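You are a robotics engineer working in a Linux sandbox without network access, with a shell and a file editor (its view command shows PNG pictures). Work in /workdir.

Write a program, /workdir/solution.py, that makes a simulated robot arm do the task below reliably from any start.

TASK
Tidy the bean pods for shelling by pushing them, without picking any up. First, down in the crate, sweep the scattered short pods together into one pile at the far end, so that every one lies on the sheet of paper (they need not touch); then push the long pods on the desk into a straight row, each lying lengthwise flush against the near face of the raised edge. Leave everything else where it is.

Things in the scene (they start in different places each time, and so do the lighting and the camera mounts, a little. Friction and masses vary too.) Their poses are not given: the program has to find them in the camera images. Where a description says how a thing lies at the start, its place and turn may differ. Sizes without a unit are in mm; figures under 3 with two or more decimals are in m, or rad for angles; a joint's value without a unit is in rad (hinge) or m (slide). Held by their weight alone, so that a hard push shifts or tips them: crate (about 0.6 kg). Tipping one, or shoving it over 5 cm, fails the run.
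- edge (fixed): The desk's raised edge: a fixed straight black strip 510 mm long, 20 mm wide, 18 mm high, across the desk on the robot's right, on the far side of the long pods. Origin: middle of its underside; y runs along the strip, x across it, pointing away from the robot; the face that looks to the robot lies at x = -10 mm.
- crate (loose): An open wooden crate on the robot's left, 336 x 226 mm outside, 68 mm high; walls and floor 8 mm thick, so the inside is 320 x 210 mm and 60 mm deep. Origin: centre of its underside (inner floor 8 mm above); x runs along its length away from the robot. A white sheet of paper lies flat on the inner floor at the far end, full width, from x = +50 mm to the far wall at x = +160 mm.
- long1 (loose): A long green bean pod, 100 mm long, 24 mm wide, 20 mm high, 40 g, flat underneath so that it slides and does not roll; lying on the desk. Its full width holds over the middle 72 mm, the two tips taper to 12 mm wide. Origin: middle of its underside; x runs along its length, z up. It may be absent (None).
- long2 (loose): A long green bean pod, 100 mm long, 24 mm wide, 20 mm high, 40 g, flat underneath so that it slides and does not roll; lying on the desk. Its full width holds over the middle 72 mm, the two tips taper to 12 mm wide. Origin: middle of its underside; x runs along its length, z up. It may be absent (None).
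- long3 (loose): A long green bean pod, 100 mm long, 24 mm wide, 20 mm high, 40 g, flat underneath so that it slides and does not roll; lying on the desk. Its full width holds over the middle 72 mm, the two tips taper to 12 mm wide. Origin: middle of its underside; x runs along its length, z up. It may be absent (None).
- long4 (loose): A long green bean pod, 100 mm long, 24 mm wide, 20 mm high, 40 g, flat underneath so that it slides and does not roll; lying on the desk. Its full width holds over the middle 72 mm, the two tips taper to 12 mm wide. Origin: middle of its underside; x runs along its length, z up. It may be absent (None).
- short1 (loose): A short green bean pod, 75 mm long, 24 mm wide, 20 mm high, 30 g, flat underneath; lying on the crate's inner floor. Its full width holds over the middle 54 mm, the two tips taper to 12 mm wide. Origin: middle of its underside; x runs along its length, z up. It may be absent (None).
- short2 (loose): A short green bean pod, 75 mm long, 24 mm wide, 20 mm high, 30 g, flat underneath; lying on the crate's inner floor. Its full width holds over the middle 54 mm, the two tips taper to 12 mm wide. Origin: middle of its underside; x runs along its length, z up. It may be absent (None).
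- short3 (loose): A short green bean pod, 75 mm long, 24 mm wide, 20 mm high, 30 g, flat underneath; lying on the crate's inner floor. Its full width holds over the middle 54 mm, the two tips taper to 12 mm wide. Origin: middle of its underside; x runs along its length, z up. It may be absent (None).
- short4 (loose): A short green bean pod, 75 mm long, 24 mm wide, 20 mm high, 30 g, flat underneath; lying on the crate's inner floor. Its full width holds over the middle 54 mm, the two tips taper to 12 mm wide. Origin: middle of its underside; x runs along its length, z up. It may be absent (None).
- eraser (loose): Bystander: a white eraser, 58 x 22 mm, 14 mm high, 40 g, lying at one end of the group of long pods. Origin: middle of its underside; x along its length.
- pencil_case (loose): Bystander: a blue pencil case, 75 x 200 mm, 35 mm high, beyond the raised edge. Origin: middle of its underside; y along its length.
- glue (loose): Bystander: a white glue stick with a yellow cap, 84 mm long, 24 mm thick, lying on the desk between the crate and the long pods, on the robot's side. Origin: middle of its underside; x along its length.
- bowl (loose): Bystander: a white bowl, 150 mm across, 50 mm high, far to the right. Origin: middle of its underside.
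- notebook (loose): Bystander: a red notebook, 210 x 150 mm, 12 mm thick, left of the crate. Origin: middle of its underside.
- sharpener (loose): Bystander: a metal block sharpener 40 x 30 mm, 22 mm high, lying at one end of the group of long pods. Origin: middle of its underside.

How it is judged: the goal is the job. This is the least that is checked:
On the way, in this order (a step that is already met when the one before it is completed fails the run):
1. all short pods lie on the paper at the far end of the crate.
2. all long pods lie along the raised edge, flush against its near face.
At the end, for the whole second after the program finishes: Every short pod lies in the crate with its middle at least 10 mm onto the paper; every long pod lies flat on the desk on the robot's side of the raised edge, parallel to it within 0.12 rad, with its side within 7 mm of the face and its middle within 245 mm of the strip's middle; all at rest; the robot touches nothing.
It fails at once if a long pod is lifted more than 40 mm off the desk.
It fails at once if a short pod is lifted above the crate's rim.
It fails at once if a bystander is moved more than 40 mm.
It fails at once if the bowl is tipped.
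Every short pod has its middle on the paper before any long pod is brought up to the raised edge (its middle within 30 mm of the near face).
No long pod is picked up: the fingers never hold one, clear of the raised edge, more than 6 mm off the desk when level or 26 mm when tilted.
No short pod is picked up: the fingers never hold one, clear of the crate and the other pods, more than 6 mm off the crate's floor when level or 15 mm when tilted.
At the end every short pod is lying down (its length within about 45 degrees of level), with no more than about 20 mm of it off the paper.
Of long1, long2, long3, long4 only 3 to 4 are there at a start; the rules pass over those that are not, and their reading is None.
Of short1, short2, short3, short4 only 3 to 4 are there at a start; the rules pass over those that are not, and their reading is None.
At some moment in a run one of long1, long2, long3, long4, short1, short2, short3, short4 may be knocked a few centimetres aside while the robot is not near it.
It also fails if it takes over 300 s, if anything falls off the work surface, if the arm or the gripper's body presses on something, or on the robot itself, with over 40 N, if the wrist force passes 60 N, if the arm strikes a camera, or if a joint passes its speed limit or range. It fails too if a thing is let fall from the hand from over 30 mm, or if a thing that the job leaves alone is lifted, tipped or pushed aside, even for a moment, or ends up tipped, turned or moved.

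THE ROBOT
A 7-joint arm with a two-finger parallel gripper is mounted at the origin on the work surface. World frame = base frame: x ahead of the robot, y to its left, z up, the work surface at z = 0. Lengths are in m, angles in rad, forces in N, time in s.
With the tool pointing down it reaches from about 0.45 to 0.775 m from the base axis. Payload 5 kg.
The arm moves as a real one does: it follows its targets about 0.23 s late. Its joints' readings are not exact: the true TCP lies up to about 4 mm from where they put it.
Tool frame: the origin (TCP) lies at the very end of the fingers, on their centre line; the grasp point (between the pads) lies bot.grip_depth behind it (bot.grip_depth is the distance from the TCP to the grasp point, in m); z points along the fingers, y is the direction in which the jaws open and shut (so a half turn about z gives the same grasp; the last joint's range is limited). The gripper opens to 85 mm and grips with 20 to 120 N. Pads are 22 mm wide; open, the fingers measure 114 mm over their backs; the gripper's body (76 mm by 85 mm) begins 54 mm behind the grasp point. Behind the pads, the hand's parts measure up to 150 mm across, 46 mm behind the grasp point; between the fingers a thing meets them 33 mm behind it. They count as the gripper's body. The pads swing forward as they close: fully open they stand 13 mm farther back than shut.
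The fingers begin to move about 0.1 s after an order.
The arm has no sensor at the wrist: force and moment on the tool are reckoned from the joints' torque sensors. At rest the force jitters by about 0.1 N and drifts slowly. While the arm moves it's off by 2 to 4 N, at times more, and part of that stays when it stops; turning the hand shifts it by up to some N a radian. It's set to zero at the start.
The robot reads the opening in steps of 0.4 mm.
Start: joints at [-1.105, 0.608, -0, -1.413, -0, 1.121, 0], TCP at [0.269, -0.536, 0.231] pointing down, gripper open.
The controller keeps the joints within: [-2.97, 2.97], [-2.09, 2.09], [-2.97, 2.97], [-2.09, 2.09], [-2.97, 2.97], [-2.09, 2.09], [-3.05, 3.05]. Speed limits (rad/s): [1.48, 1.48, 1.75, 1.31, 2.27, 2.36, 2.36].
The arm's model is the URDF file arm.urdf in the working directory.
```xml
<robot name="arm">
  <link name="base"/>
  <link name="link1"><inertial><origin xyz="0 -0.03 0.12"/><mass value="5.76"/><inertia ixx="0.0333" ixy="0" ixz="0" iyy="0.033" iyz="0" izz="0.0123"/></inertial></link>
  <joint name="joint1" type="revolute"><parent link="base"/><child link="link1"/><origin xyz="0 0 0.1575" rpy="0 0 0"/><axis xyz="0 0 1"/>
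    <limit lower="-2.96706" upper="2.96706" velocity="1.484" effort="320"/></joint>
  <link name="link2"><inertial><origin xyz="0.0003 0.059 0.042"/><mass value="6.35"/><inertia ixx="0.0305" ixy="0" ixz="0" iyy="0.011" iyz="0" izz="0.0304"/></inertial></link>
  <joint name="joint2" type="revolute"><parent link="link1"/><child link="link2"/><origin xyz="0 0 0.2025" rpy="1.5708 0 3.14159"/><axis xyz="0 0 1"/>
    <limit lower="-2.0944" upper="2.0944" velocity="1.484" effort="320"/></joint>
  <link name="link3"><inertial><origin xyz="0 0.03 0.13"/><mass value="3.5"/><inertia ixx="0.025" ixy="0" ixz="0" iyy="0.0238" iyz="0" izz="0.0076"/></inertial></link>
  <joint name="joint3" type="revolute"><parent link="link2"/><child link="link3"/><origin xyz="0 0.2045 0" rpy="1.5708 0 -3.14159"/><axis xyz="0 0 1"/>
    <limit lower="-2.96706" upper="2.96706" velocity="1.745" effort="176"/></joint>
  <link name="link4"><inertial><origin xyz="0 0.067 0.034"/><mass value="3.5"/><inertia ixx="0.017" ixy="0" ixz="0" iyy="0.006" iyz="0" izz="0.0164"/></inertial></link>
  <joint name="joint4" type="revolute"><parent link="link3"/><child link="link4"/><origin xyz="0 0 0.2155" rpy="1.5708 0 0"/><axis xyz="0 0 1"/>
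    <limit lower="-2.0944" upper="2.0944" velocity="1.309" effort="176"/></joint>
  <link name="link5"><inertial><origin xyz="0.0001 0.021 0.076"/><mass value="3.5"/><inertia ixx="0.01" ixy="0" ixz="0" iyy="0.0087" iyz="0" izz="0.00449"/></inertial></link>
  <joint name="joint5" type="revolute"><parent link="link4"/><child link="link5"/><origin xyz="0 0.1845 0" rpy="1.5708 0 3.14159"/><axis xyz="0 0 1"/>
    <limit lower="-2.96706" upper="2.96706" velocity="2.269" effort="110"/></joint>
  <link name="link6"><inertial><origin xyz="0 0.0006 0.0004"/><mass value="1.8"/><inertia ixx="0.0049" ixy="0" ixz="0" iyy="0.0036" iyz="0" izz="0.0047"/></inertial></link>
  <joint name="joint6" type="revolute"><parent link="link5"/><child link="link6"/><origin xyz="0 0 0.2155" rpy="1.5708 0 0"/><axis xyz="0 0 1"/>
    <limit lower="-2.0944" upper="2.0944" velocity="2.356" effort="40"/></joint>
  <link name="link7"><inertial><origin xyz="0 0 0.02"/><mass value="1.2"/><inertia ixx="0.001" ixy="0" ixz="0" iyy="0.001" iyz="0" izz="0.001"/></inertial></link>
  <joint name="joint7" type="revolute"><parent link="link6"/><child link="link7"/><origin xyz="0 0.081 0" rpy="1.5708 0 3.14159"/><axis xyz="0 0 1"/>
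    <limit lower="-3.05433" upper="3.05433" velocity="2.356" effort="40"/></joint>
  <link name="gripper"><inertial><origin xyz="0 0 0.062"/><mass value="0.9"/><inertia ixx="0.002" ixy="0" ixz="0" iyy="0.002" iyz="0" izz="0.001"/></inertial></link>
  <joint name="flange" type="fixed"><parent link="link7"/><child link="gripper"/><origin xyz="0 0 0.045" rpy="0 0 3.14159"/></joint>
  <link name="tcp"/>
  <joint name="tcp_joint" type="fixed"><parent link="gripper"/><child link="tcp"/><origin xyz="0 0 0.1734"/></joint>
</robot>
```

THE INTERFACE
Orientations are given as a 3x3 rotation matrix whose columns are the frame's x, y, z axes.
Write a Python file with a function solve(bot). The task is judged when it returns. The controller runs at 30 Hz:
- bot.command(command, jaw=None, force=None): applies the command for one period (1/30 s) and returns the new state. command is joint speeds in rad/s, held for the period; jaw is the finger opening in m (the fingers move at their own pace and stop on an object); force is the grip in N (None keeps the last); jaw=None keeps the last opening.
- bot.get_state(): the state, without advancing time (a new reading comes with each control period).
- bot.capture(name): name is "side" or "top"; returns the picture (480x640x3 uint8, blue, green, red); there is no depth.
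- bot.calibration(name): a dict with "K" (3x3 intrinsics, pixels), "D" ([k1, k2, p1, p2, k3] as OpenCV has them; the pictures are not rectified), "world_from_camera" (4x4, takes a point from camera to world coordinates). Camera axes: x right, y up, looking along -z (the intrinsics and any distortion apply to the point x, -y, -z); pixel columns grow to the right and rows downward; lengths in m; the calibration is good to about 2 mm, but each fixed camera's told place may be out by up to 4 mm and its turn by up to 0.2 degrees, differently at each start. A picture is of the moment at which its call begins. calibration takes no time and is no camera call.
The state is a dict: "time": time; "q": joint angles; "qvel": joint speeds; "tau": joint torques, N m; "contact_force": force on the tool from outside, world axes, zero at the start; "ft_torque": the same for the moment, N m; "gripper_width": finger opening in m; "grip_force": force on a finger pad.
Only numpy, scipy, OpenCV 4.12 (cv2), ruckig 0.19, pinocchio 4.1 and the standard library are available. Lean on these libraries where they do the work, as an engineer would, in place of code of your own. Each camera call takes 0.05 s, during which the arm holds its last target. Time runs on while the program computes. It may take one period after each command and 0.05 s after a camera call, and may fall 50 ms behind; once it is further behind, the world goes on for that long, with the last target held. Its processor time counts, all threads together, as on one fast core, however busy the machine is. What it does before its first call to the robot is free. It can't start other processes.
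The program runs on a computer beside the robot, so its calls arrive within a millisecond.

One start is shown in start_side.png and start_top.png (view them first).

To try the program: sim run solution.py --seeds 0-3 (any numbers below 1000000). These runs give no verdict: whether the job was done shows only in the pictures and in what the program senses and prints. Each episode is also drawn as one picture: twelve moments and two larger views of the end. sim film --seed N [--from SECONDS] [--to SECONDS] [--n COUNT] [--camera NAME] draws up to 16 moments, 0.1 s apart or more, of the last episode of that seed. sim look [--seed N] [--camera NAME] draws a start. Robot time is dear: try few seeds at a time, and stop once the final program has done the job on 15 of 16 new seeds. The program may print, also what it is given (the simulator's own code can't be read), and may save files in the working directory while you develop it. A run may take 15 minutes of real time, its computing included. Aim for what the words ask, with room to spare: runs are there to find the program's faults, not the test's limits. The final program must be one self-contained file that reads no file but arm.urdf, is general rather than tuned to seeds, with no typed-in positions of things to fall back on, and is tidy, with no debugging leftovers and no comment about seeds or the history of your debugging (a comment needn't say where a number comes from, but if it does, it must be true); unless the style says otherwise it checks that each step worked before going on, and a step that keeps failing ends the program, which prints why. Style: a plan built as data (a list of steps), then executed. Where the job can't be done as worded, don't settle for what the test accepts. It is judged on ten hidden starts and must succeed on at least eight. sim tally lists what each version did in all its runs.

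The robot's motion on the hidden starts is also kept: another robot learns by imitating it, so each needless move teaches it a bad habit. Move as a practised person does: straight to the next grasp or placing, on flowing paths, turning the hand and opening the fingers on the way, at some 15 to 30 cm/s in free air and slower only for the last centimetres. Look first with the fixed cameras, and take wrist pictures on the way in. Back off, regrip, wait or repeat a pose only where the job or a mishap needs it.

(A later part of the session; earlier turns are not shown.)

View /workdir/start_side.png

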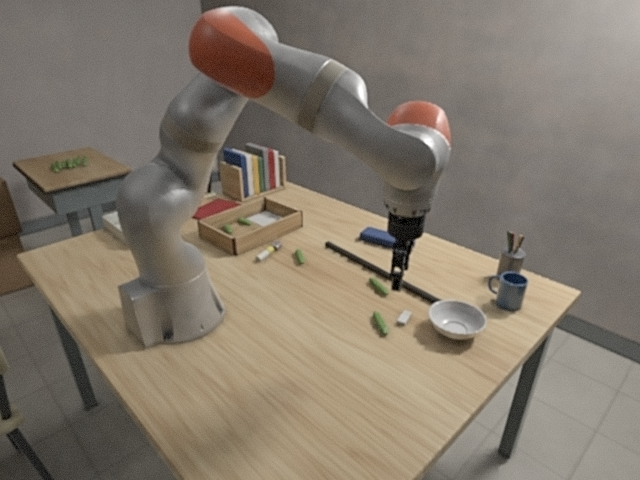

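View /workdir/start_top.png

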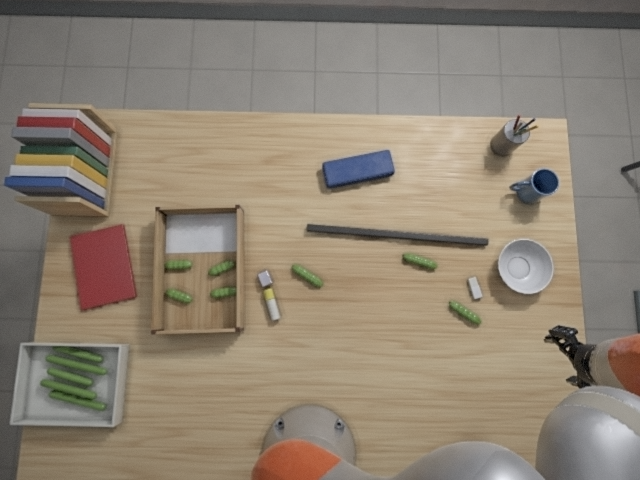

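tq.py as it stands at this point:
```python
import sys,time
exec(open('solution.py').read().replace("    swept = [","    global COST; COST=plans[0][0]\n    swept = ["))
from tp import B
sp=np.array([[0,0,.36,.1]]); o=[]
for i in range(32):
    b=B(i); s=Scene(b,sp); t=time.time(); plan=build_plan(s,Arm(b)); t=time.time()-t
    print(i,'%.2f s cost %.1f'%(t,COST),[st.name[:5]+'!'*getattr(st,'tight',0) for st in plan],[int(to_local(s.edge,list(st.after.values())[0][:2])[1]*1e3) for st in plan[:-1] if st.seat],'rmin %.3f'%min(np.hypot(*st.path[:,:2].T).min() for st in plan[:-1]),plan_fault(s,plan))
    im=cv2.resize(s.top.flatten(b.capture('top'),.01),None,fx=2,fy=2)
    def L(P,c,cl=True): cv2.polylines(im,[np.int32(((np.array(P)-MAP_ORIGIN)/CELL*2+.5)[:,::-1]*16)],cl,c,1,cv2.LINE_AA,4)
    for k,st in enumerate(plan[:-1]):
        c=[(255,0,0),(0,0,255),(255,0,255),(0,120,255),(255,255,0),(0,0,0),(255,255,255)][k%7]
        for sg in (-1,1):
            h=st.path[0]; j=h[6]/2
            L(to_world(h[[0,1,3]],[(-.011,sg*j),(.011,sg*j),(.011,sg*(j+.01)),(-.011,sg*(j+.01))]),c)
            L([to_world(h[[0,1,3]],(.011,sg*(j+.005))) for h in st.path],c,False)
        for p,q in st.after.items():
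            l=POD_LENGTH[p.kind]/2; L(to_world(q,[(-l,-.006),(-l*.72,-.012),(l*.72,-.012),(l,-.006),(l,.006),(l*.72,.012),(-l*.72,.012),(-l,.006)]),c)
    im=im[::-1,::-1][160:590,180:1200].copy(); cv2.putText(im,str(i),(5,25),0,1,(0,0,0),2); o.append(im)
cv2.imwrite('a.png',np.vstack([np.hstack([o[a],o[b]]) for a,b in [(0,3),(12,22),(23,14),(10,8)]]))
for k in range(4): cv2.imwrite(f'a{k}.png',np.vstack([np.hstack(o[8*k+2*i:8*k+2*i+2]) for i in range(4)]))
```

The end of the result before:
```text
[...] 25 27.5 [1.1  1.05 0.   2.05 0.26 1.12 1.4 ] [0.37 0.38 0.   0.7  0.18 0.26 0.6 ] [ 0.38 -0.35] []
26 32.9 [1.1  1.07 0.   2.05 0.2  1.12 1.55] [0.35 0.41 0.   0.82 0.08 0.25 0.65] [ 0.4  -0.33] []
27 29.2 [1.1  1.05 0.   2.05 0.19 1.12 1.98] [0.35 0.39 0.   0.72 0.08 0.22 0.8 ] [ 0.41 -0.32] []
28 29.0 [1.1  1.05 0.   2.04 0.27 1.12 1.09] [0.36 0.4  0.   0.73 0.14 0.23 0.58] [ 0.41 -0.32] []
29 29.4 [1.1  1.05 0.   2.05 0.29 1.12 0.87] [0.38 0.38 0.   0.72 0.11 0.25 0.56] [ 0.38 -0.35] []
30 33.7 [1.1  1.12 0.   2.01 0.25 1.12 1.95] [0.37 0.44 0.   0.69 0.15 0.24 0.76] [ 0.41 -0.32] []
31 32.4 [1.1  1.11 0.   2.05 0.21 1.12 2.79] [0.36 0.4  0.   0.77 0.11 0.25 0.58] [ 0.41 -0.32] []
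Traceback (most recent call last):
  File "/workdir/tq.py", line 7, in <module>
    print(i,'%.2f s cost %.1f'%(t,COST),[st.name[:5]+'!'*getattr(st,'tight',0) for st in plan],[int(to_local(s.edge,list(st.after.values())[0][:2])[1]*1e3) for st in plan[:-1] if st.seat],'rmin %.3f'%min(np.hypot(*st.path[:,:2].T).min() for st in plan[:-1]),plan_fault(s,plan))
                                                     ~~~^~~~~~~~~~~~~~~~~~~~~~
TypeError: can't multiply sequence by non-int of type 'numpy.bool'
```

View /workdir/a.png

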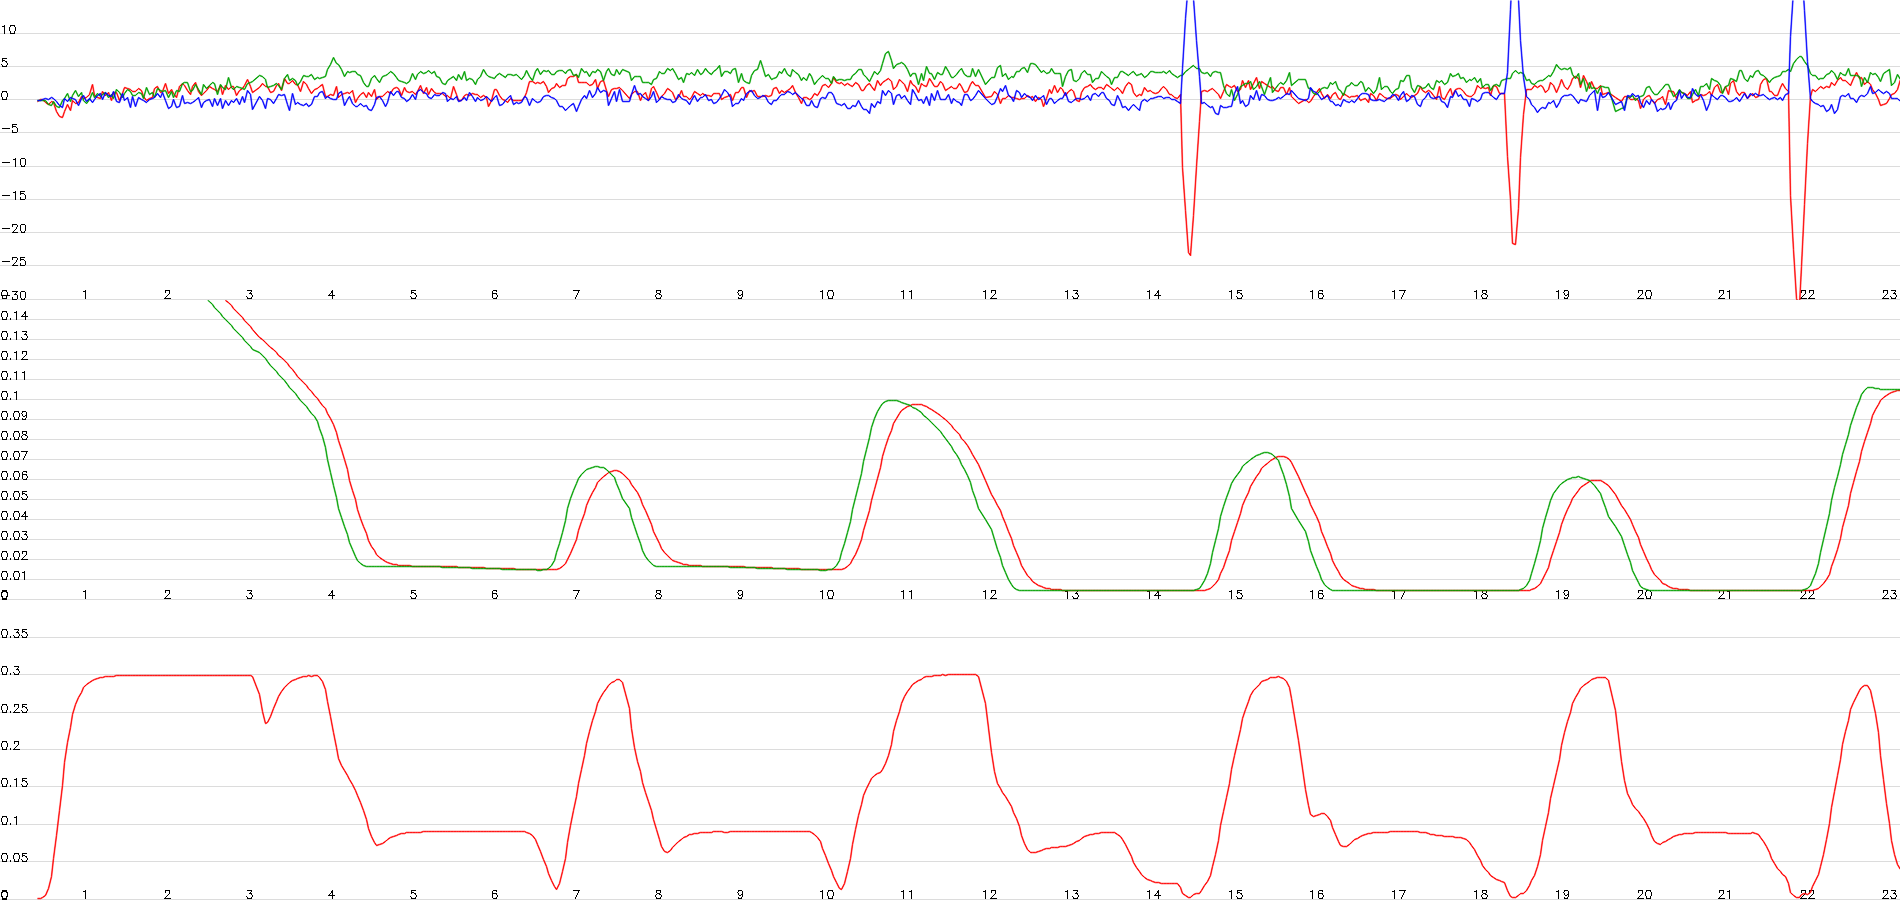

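```bash
cd /workdir; sed -i "s/\*getattr(st,'tight',0)/*int(getattr(st,'tight',0))/" tq.py; python tq.py
```

View /workdir/a.png

```text
0 0.16 s cost 26.4 ['sweep', 'sweep', 'push ', 'push ', 'shift', 'push ', 'withd'] [193, -54, -193] rmin 0.414 None
1 0.02 s cost 9.4 ['sweep', 'sweep', 'push ', 'push ', 'push ', 'withd'] [87, 201, -84] rmin 0.415 None
2 0.03 s cost 7.4 ['sweep', 'sweep', 'push ', 'push ', 'push ', 'withd'] [183, 44, -194] rmin 0.429 None
3 0.39 s cost 38.4 ['sweep', 'sweep', 'push ', 'shift!', 'push ', 'push ', 'push ', 'withd'] [75, 196, -38, -160] rmin 0.395 None
4 0.02 s cost 7.9 ['sweep', 'sweep', 'push ', 'push ', 'push ', 'withd'] [198, -106, 72] rmin 0.418 None
5 0.02 s cost 9.1 ['sweep', 'sweep', 'push ', 'push ', 'push ', 'withd'] [187, 70, -79] rmin 0.408 None
6 0.57 s cost 14.2 ['sweep', 'sweep', 'push ', 'push !', 'push ', 'push ', 'withd'] [176, 62, -64, -196] rmin 0.451 None
7 0.46 s cost 13.2 ['sweep', 'sweep', 'push ', 'push ', 'push ', 'push ', 'withd'] [188, 69, -49, -186] rmin 0.466 None
8 0.44 s cost 15.4 ['sweep', 'sweep', 'shift', 'push ', 'push ', 'push ', 'push ', 'withd'] [197, 84, -47, -175] rmin 0.431 None
9 0.46 s cost 13.8 ['sweep', 'sweep', 'push ', 'push ', 'push !', 'push ', 'withd'] [198, 81, -29, -159] rmin 0.434 None
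10 0.46 s cost 18.3 ['sweep', 'sweep', 'shift', 'push ', 'push ', 'push ', 'shift', 'push ', 'withd'] [196, 80, -55, -174] rmin 0.404 None
11 0.06 s cost 9.8 ['sweep', 'sweep', 'push ', 'push ', 'push ', 'push ', 'withd'] [199, 83, -147, -31] rmin 0.450 None
12 0.60 s cost 23.6 ['sweep', 'sweep', 'push ', 'push ', 'push ', 'shift', 'push ', 'withd'] [-192, -75, 40, 158] rmin 0.395 None
13 0.42 s cost 11.8 ['sweep', 'sweep', 'push ', 'push ', 'push ', 'push ', 'withd'] [191, 68, -63, -181] rmin 0.391 None
14 0.45 s cost 15.8 ['sweep', 'sweep', 'push ', 'push ', 'push ', 'shift', 'push ', 'withd'] [176, 61, -53, -169] rmin 0.389 None
15 0.02 s cost 6.5 ['sweep', 'sweep', 'push ', 'push ', 'push ', 'withd'] [169, 42, -192] rmin 0.419 None
16 0.02 s cost 8.1 ['sweep', 'sweep', 'push ', 'push ', 'push ', 'withd'] [200, 14, -104] rmin 0.464 None
17 0.03 s cost 6.6 ['sweep', 'sweep', 'push ', 'push ', 'push ', 'push ', 'withd'] [181, 66, -48, -173] rmin 0.446 None
18 0.02 s cost 8.6 ['sweep', 'sweep', 'push ', 'push ', 'push ', 'withd'] [158, 30, -131] rmin 0.422 None
19 0.45 s cost 15.8 ['sweep', 'sweep', 'push !', 'shift', 'push ', 'push ', 'push ', 'withd'] [52, 166, -70, -200] rmin 0.401 None
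20 0.26 s cost 13.3 ['sweep', 'sweep', 'push ', 'push ', 'shift', 'push ', 'withd'] [63, -82, -199] rmin 0.455 None
21 0.02 s cost 9.0 ['sweep', 'sweep', 'push ', 'push ', 'push ', 'withd'] [188, 25, -198] rmin 0.397 None
22 0.33 s cost 19.5 ['sweep', 'sweep', 'shift!', 'push ', 'push ', 'push ', 'push ', 'withd'] [199, -32, 75, -144] rmin 0.408 None
23 0.31 s cost 17.7 ['sweep', 'sweep', 'shift!', 'push ', 'push ', 'push ', 'shift', 'push ', 'withd'] [199, 66, -49, -163] rmin 0.421 None
24 0.03 s cost 7.8 ['sweep', 'sweep', 'push ', 'push ', 'push ', 'push ', 'withd'] [152, 35, -77, -189] rmin 0.389 None
25 0.02 s cost 5.8 ['sweep', 'sweep', 'push ', 'push ', 'push ', 'withd'] [141, -67, -187] rmin 0.411 None
26 0.03 s cost 10.1 ['sweep', 'sweep', 'push ', 'push ', 'push ', 'push ', 'withd'] [144, 27, -83, -193] rmin 0.416 None
27 0.03 s cost 7.1 ['sweep', 'sweep', 'push ', 'push ', 'push ', 'withd'] [118, 4, -119] rmin 0.425 None
28 0.03 s cost 8.9 ['sweep', 'sweep', 'push ', 'push ', 'push ', 'withd'] [44, -81, -195] rmin 0.427 None
29 0.03 s cost 6.8 ['sweep', 'sweep', 'push ', 'push ', 'push ', 'withd'] [-31, -157, 185] rmin 0.426 None
30 0.03 s cost 10.1 ['sweep', 'sweep', 'push ', 'push ', 'push ', 'push ', 'withd'] [169, 54, -59, -179] rmin 0.440 None
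31 0.36 s cost 12.8 ['sweep', 'sweep', 'push ', 'shift', 'push ', 'push ', 'withd'] [152, -171, -42] rmin 0.403 None
```

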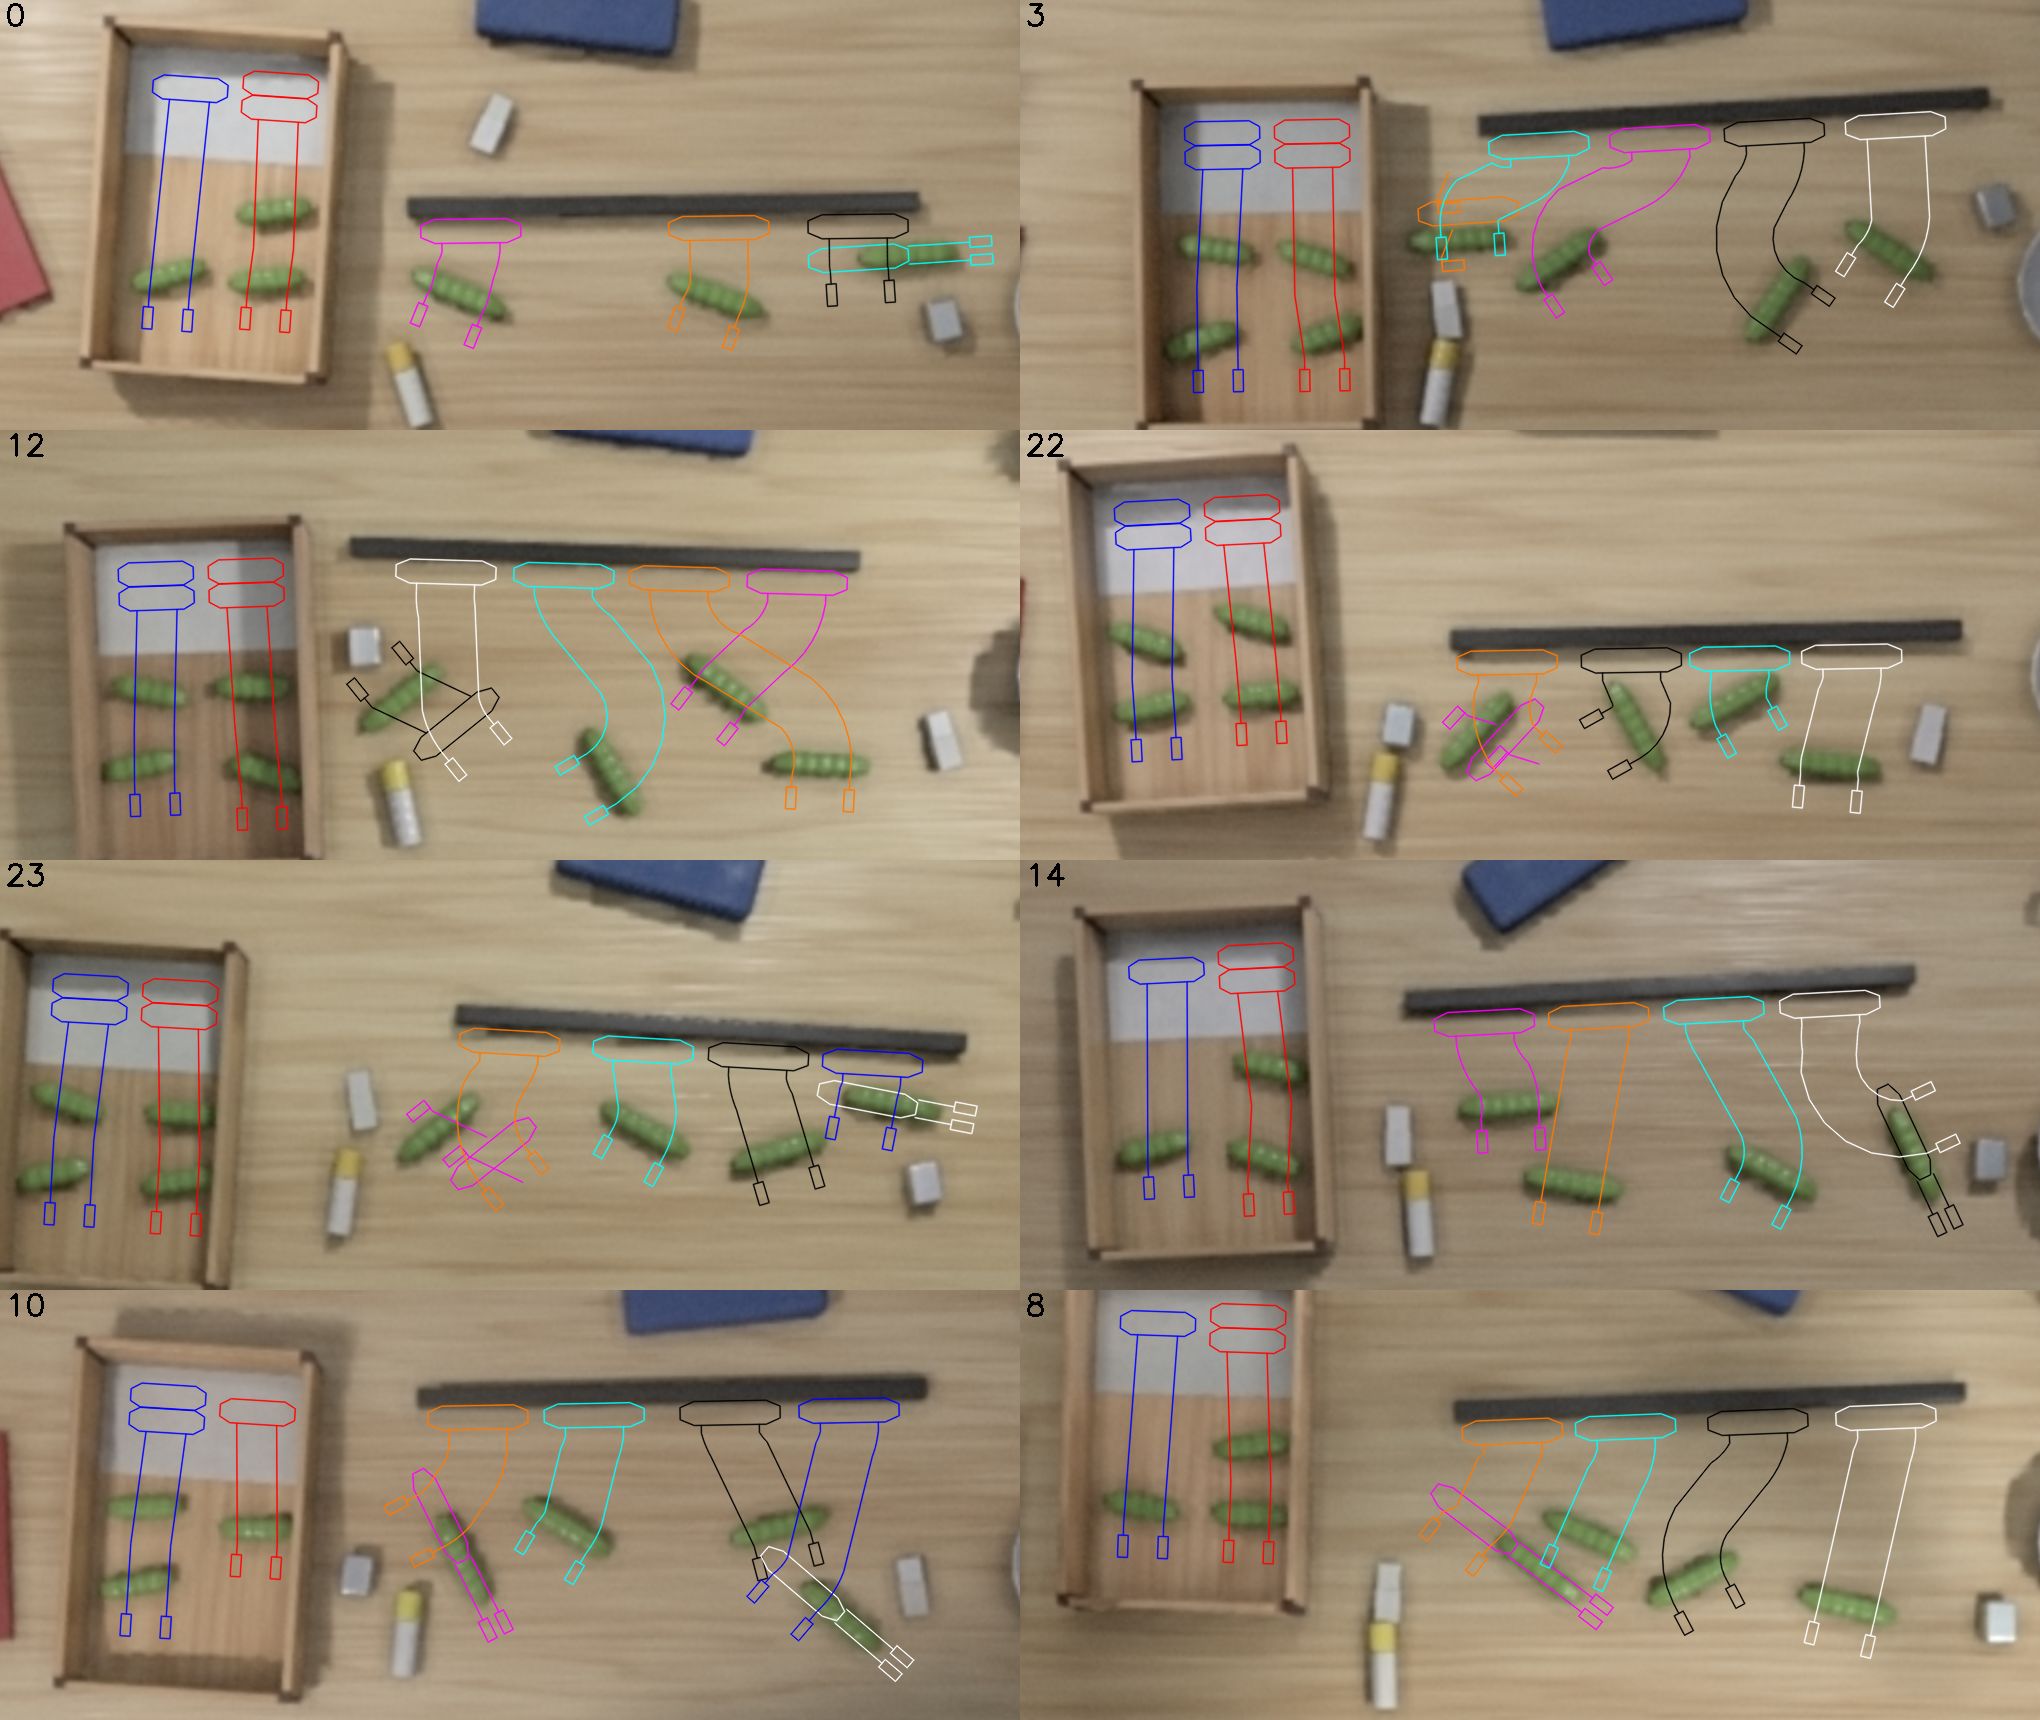

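```bash
cd /workdir; for s in 3 12 7 10; do sim run dev.py --seeds $s > out$s.txt & done; wait; cat out3.txt out12.txt out7.txt out10.txt; sim tally
```

```text
seed 3: ran (27.42 s, 0.32 s of it while the program computed)
  peaks (forces smoothed over 0.04 s; joint_speed as a share of its limit): {'wrist_N': 16.83, 'joint_speed': 0.73}
  printed:
      0.0 s: sweep 1 short pod(s) onto the paper
               glance top vis 111001
               glance top vis 010101
      7.1 s: sweep 2 short pod(s) onto the paper
     11.0 s: push a long pod to the edge
               glance side vis 000111
               glance top vis 111101 s*:(-3,-2,1) s*:(-4,-2,-1) s*:(-3,-4,-0)
             edge_error 3.2
     15.3 s: push a long pod to the edge
               glance top vis 111011 l*:(4,1,0)
               glance side vis 111111
             edge_error 1.7
     18.6 s: shift a long pod
               glance top vis 111110 l*:(4,-2,-0)
               glance side vis 111111
     21.5 s: push a long pod to the edge
               glance side vis 111110
               glance top vis 111110
             edge_error 0.8
     24.8 s: withdraw and check
               glance top vis 111111 s*:(0,-0,-1) s*:(0,0,-0) s*:(0,1,-0) l*:(0,-0,0) l*:(0,0,0) l*:(4,-0,-1)
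    Done: the short pods are on the paper, and the long pods in a row along the edge.
    END t=26.1 long (-4.5,-56,0.2) (-4.1,195,0.3) (-4.5,-194,-1.1) short (103,-48,1) (116,43,-1) (127,-49,-0)
    log 333063
seed 3 drawn, picture: /workdir/pics/film_35_3.png
1 run
seed 12: ran (37.13 s, 0.53 s of it while the program computed)
  peaks (forces smoothed over 0.04 s; joint_speed as a share of its limit): {'wrist_N': 18.7, 'joint_speed': 0.64}
  printed:
      0.0 s: sweep 2 short pod(s) onto the paper
               glance top vis 11110100
               glance top vis 01101101
      7.1 s: sweep 2 short pod(s) onto the paper
     11.2 s: push a long pod to the edge
               glance side vis 11111111
               glance top vis 11110010 s*:(-3,-3,-1) s*:(-3,13,2) s*:(-5,4,2) s*:(-5,-1,-3)
             edge_error 1.2
     16.9 s: push a long pod to the edge
               glance top vis 11111011 l*:(2,1,-0)
               glance side vis 11111110
             edge_error 1.5
     22.3 s: push a long pod to the edge
               glance top vis 11110010
               glance side vis 11111111
             edge_error 1.8
     27.4 s: shift a long pod
               glance top vis 11110101 l*:(3,-1,0)
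               glance side vis 01101111
     30.0 s: push a long pod to the edge
               glance top vis 11110101
               glance side vis 00001111
             edge_error 2.1
     33.6 s: withdraw and check
               glance top vis 11111111 s*:(0,-0,1) s*:(-0,-0,0) s*:(-0,-0,1) s*:(-0,1,3) l*:(3,-2,0) l*:(-0,-0,-0) l*:(2,6,-0) l*:(0,-0,-0)
    Done: the short pods are on the paper, and the long pods in a row along the edge.
    END t=35.8 long (-2.8,39,0.2) (-2.9,-77,0.2) (-2.4,165,-0.2) (-2.5,-192,-0.0) short (103,-49,0) (103,57,2) (124,50,3) (125,-45,1)
    log 329728
seed 12 drawn, picture: /workdir/pics/film_34_12.png
1 run
seed 7: ran (32.57 s, 0.74 s of it while the program computed)
  peaks (forces smoothed over 0.04 s; joint_speed as a share of its limit): {'wrist_N': 15.59, 'joint_speed': 0.77}
  printed:
      0.0 s: sweep 2 short pod(s) onto the paper
               glance top vis 11111000
               glance top vis 10101101
      7.3 s: sweep 2 short pod(s) onto the paper
     11.2 s: push a long pod to the edge
               glance side vis 11111111
               glance top vis 11111000 s*:(-7,3,2) s*:(-7,0,2) s*:(-9,1,1) s*:(-7,-10,8)
             edge_error 6.6
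     17.7 s: push a long pod to the edge
               glance top vis 11111000
               glance side vis 11111101
             edge_error 5.6
     21.2 s: push a long pod to the edge
               glance top vis 11110010 l*:(6,1,-0) l*:(6,8,0)
               glance side vis 11111100
             edge_error 4.5
     25.4 s: push a long pod to the edge
               glance top vis 11110111 l*:(6,1,-0)
               glance side vis 11111011
             edge_error 3.2
     29.8 s: withdraw and check
               glance top vis 11111111 s*:(0,1,-1) s*:(0,1,-1) s*:(-0,-1,-2) s*:(0,-0,-0) l*:(5,-3,-0) l*:(0,0,0) l*:(-0,-0,0) l*:(-0,0,0)
    Done: the short pods are on the paper, and the long pods in a row along the edge.
    END t=31.2 long (-5.2,-188,-0.1) (-5.6,-48,-0.4) (-5.8,189,-0.3) (-5.5,78,0.2) short (99,49,2) (99,-45,2) (121,45,0) (123,-56,8)
    log 307424
seed 7 drawn, picture: /workdir/pics/film_37_7.png
1 run
seed 10: ran (39.97 s, 1.15 s of it while the program computed)
  peaks (forces smoothed over 0.04 s; joint_speed as a share of its limit): {'wrist_N': 17.0, 'joint_speed': 0.71}
  printed:
      0.0 s: sweep 2 short pod(s) onto the paper
               glance top vis 1111001
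               glance top vis 1011001
      7.3 s: sweep 1 short pod(s) onto the paper
     10.4 s: shift a long pod
               glance side vis 0001111
               glance top vis 1111001 s*:(-2,6,-1) s*:(-4,-4,1) s*:(-4,4,-1)
     13.3 s: push a long pod to the edge
               glance top vis 1111001
               glance side vis 1001111
             edge_error 0.5
     17.9 s: push a long pod to the edge
               glance top vis 1111001 l:(44,-16,1)
             edge_error 0.5
             a long pod is not where the plan has it: planning again
     18.7 s: push a long pod to the edge
             edge_error 0.2
     22.2 s: shift a long pod
               glance top vis 1110110 l*:(0,-3,0) l*:(0,1,-0)
               glance side vis 1111101
     24.8 s: push a long pod to the edge
               glance top vis 1110110
             edge_error -0.2
     29.1 s: shift a long pod
               glance top vis 1110111 l*:(0,-6,0)
               glance side vis 1111100
     31.7 s: push a long pod to the edge
               glance top vis 1110111
             edge_error -0.5
     37.1 s: withdraw and check
               glance top vis 1111111 s*:(0,-0,1) s*:(-0,1,1) s*:(0,-1,-0) l*:(0,0,0) l*:(0,-0,-0) l*:(0,-0,0) l*:(0,-0,-0)
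    Done: the short pods are on the paper, and the long pods in a row along the edge.
    END t=38.6 long (-0.3,-158,0.1) (-0.2,193,0.1) (-0.3,81,-0.1) (-0.5,-52,0.3) short (104,51,1) (116,-48,1) (126,50,-1)
    log 345741
seed 10 drawn, picture: /workdir/pics/film_36_10.png
1 run
version 1, grab.py: 8 runs, on seeds 0-7; peak wrist force 0 N, highest fall 0 mm, largest shift of a thing to be left alone 0 mm
version 2, grab.py: 24 runs, on seeds 8-31; peak wrist force 0 N, highest fall 0 mm, largest shift of a thing to be left alone 0 mm
version 3, dev.py: 1 runs, on seeds 1; peak wrist force 36 N, highest fall 0 mm, largest shift of a thing to be left alone 0 mm
version 4, dev.py: 4 runs, on seeds 3,7,10,12; peak wrist force 19 N, highest fall 0 mm, largest shift of a thing to be left alone 0 mm
The program as it stands hasn't run.
```

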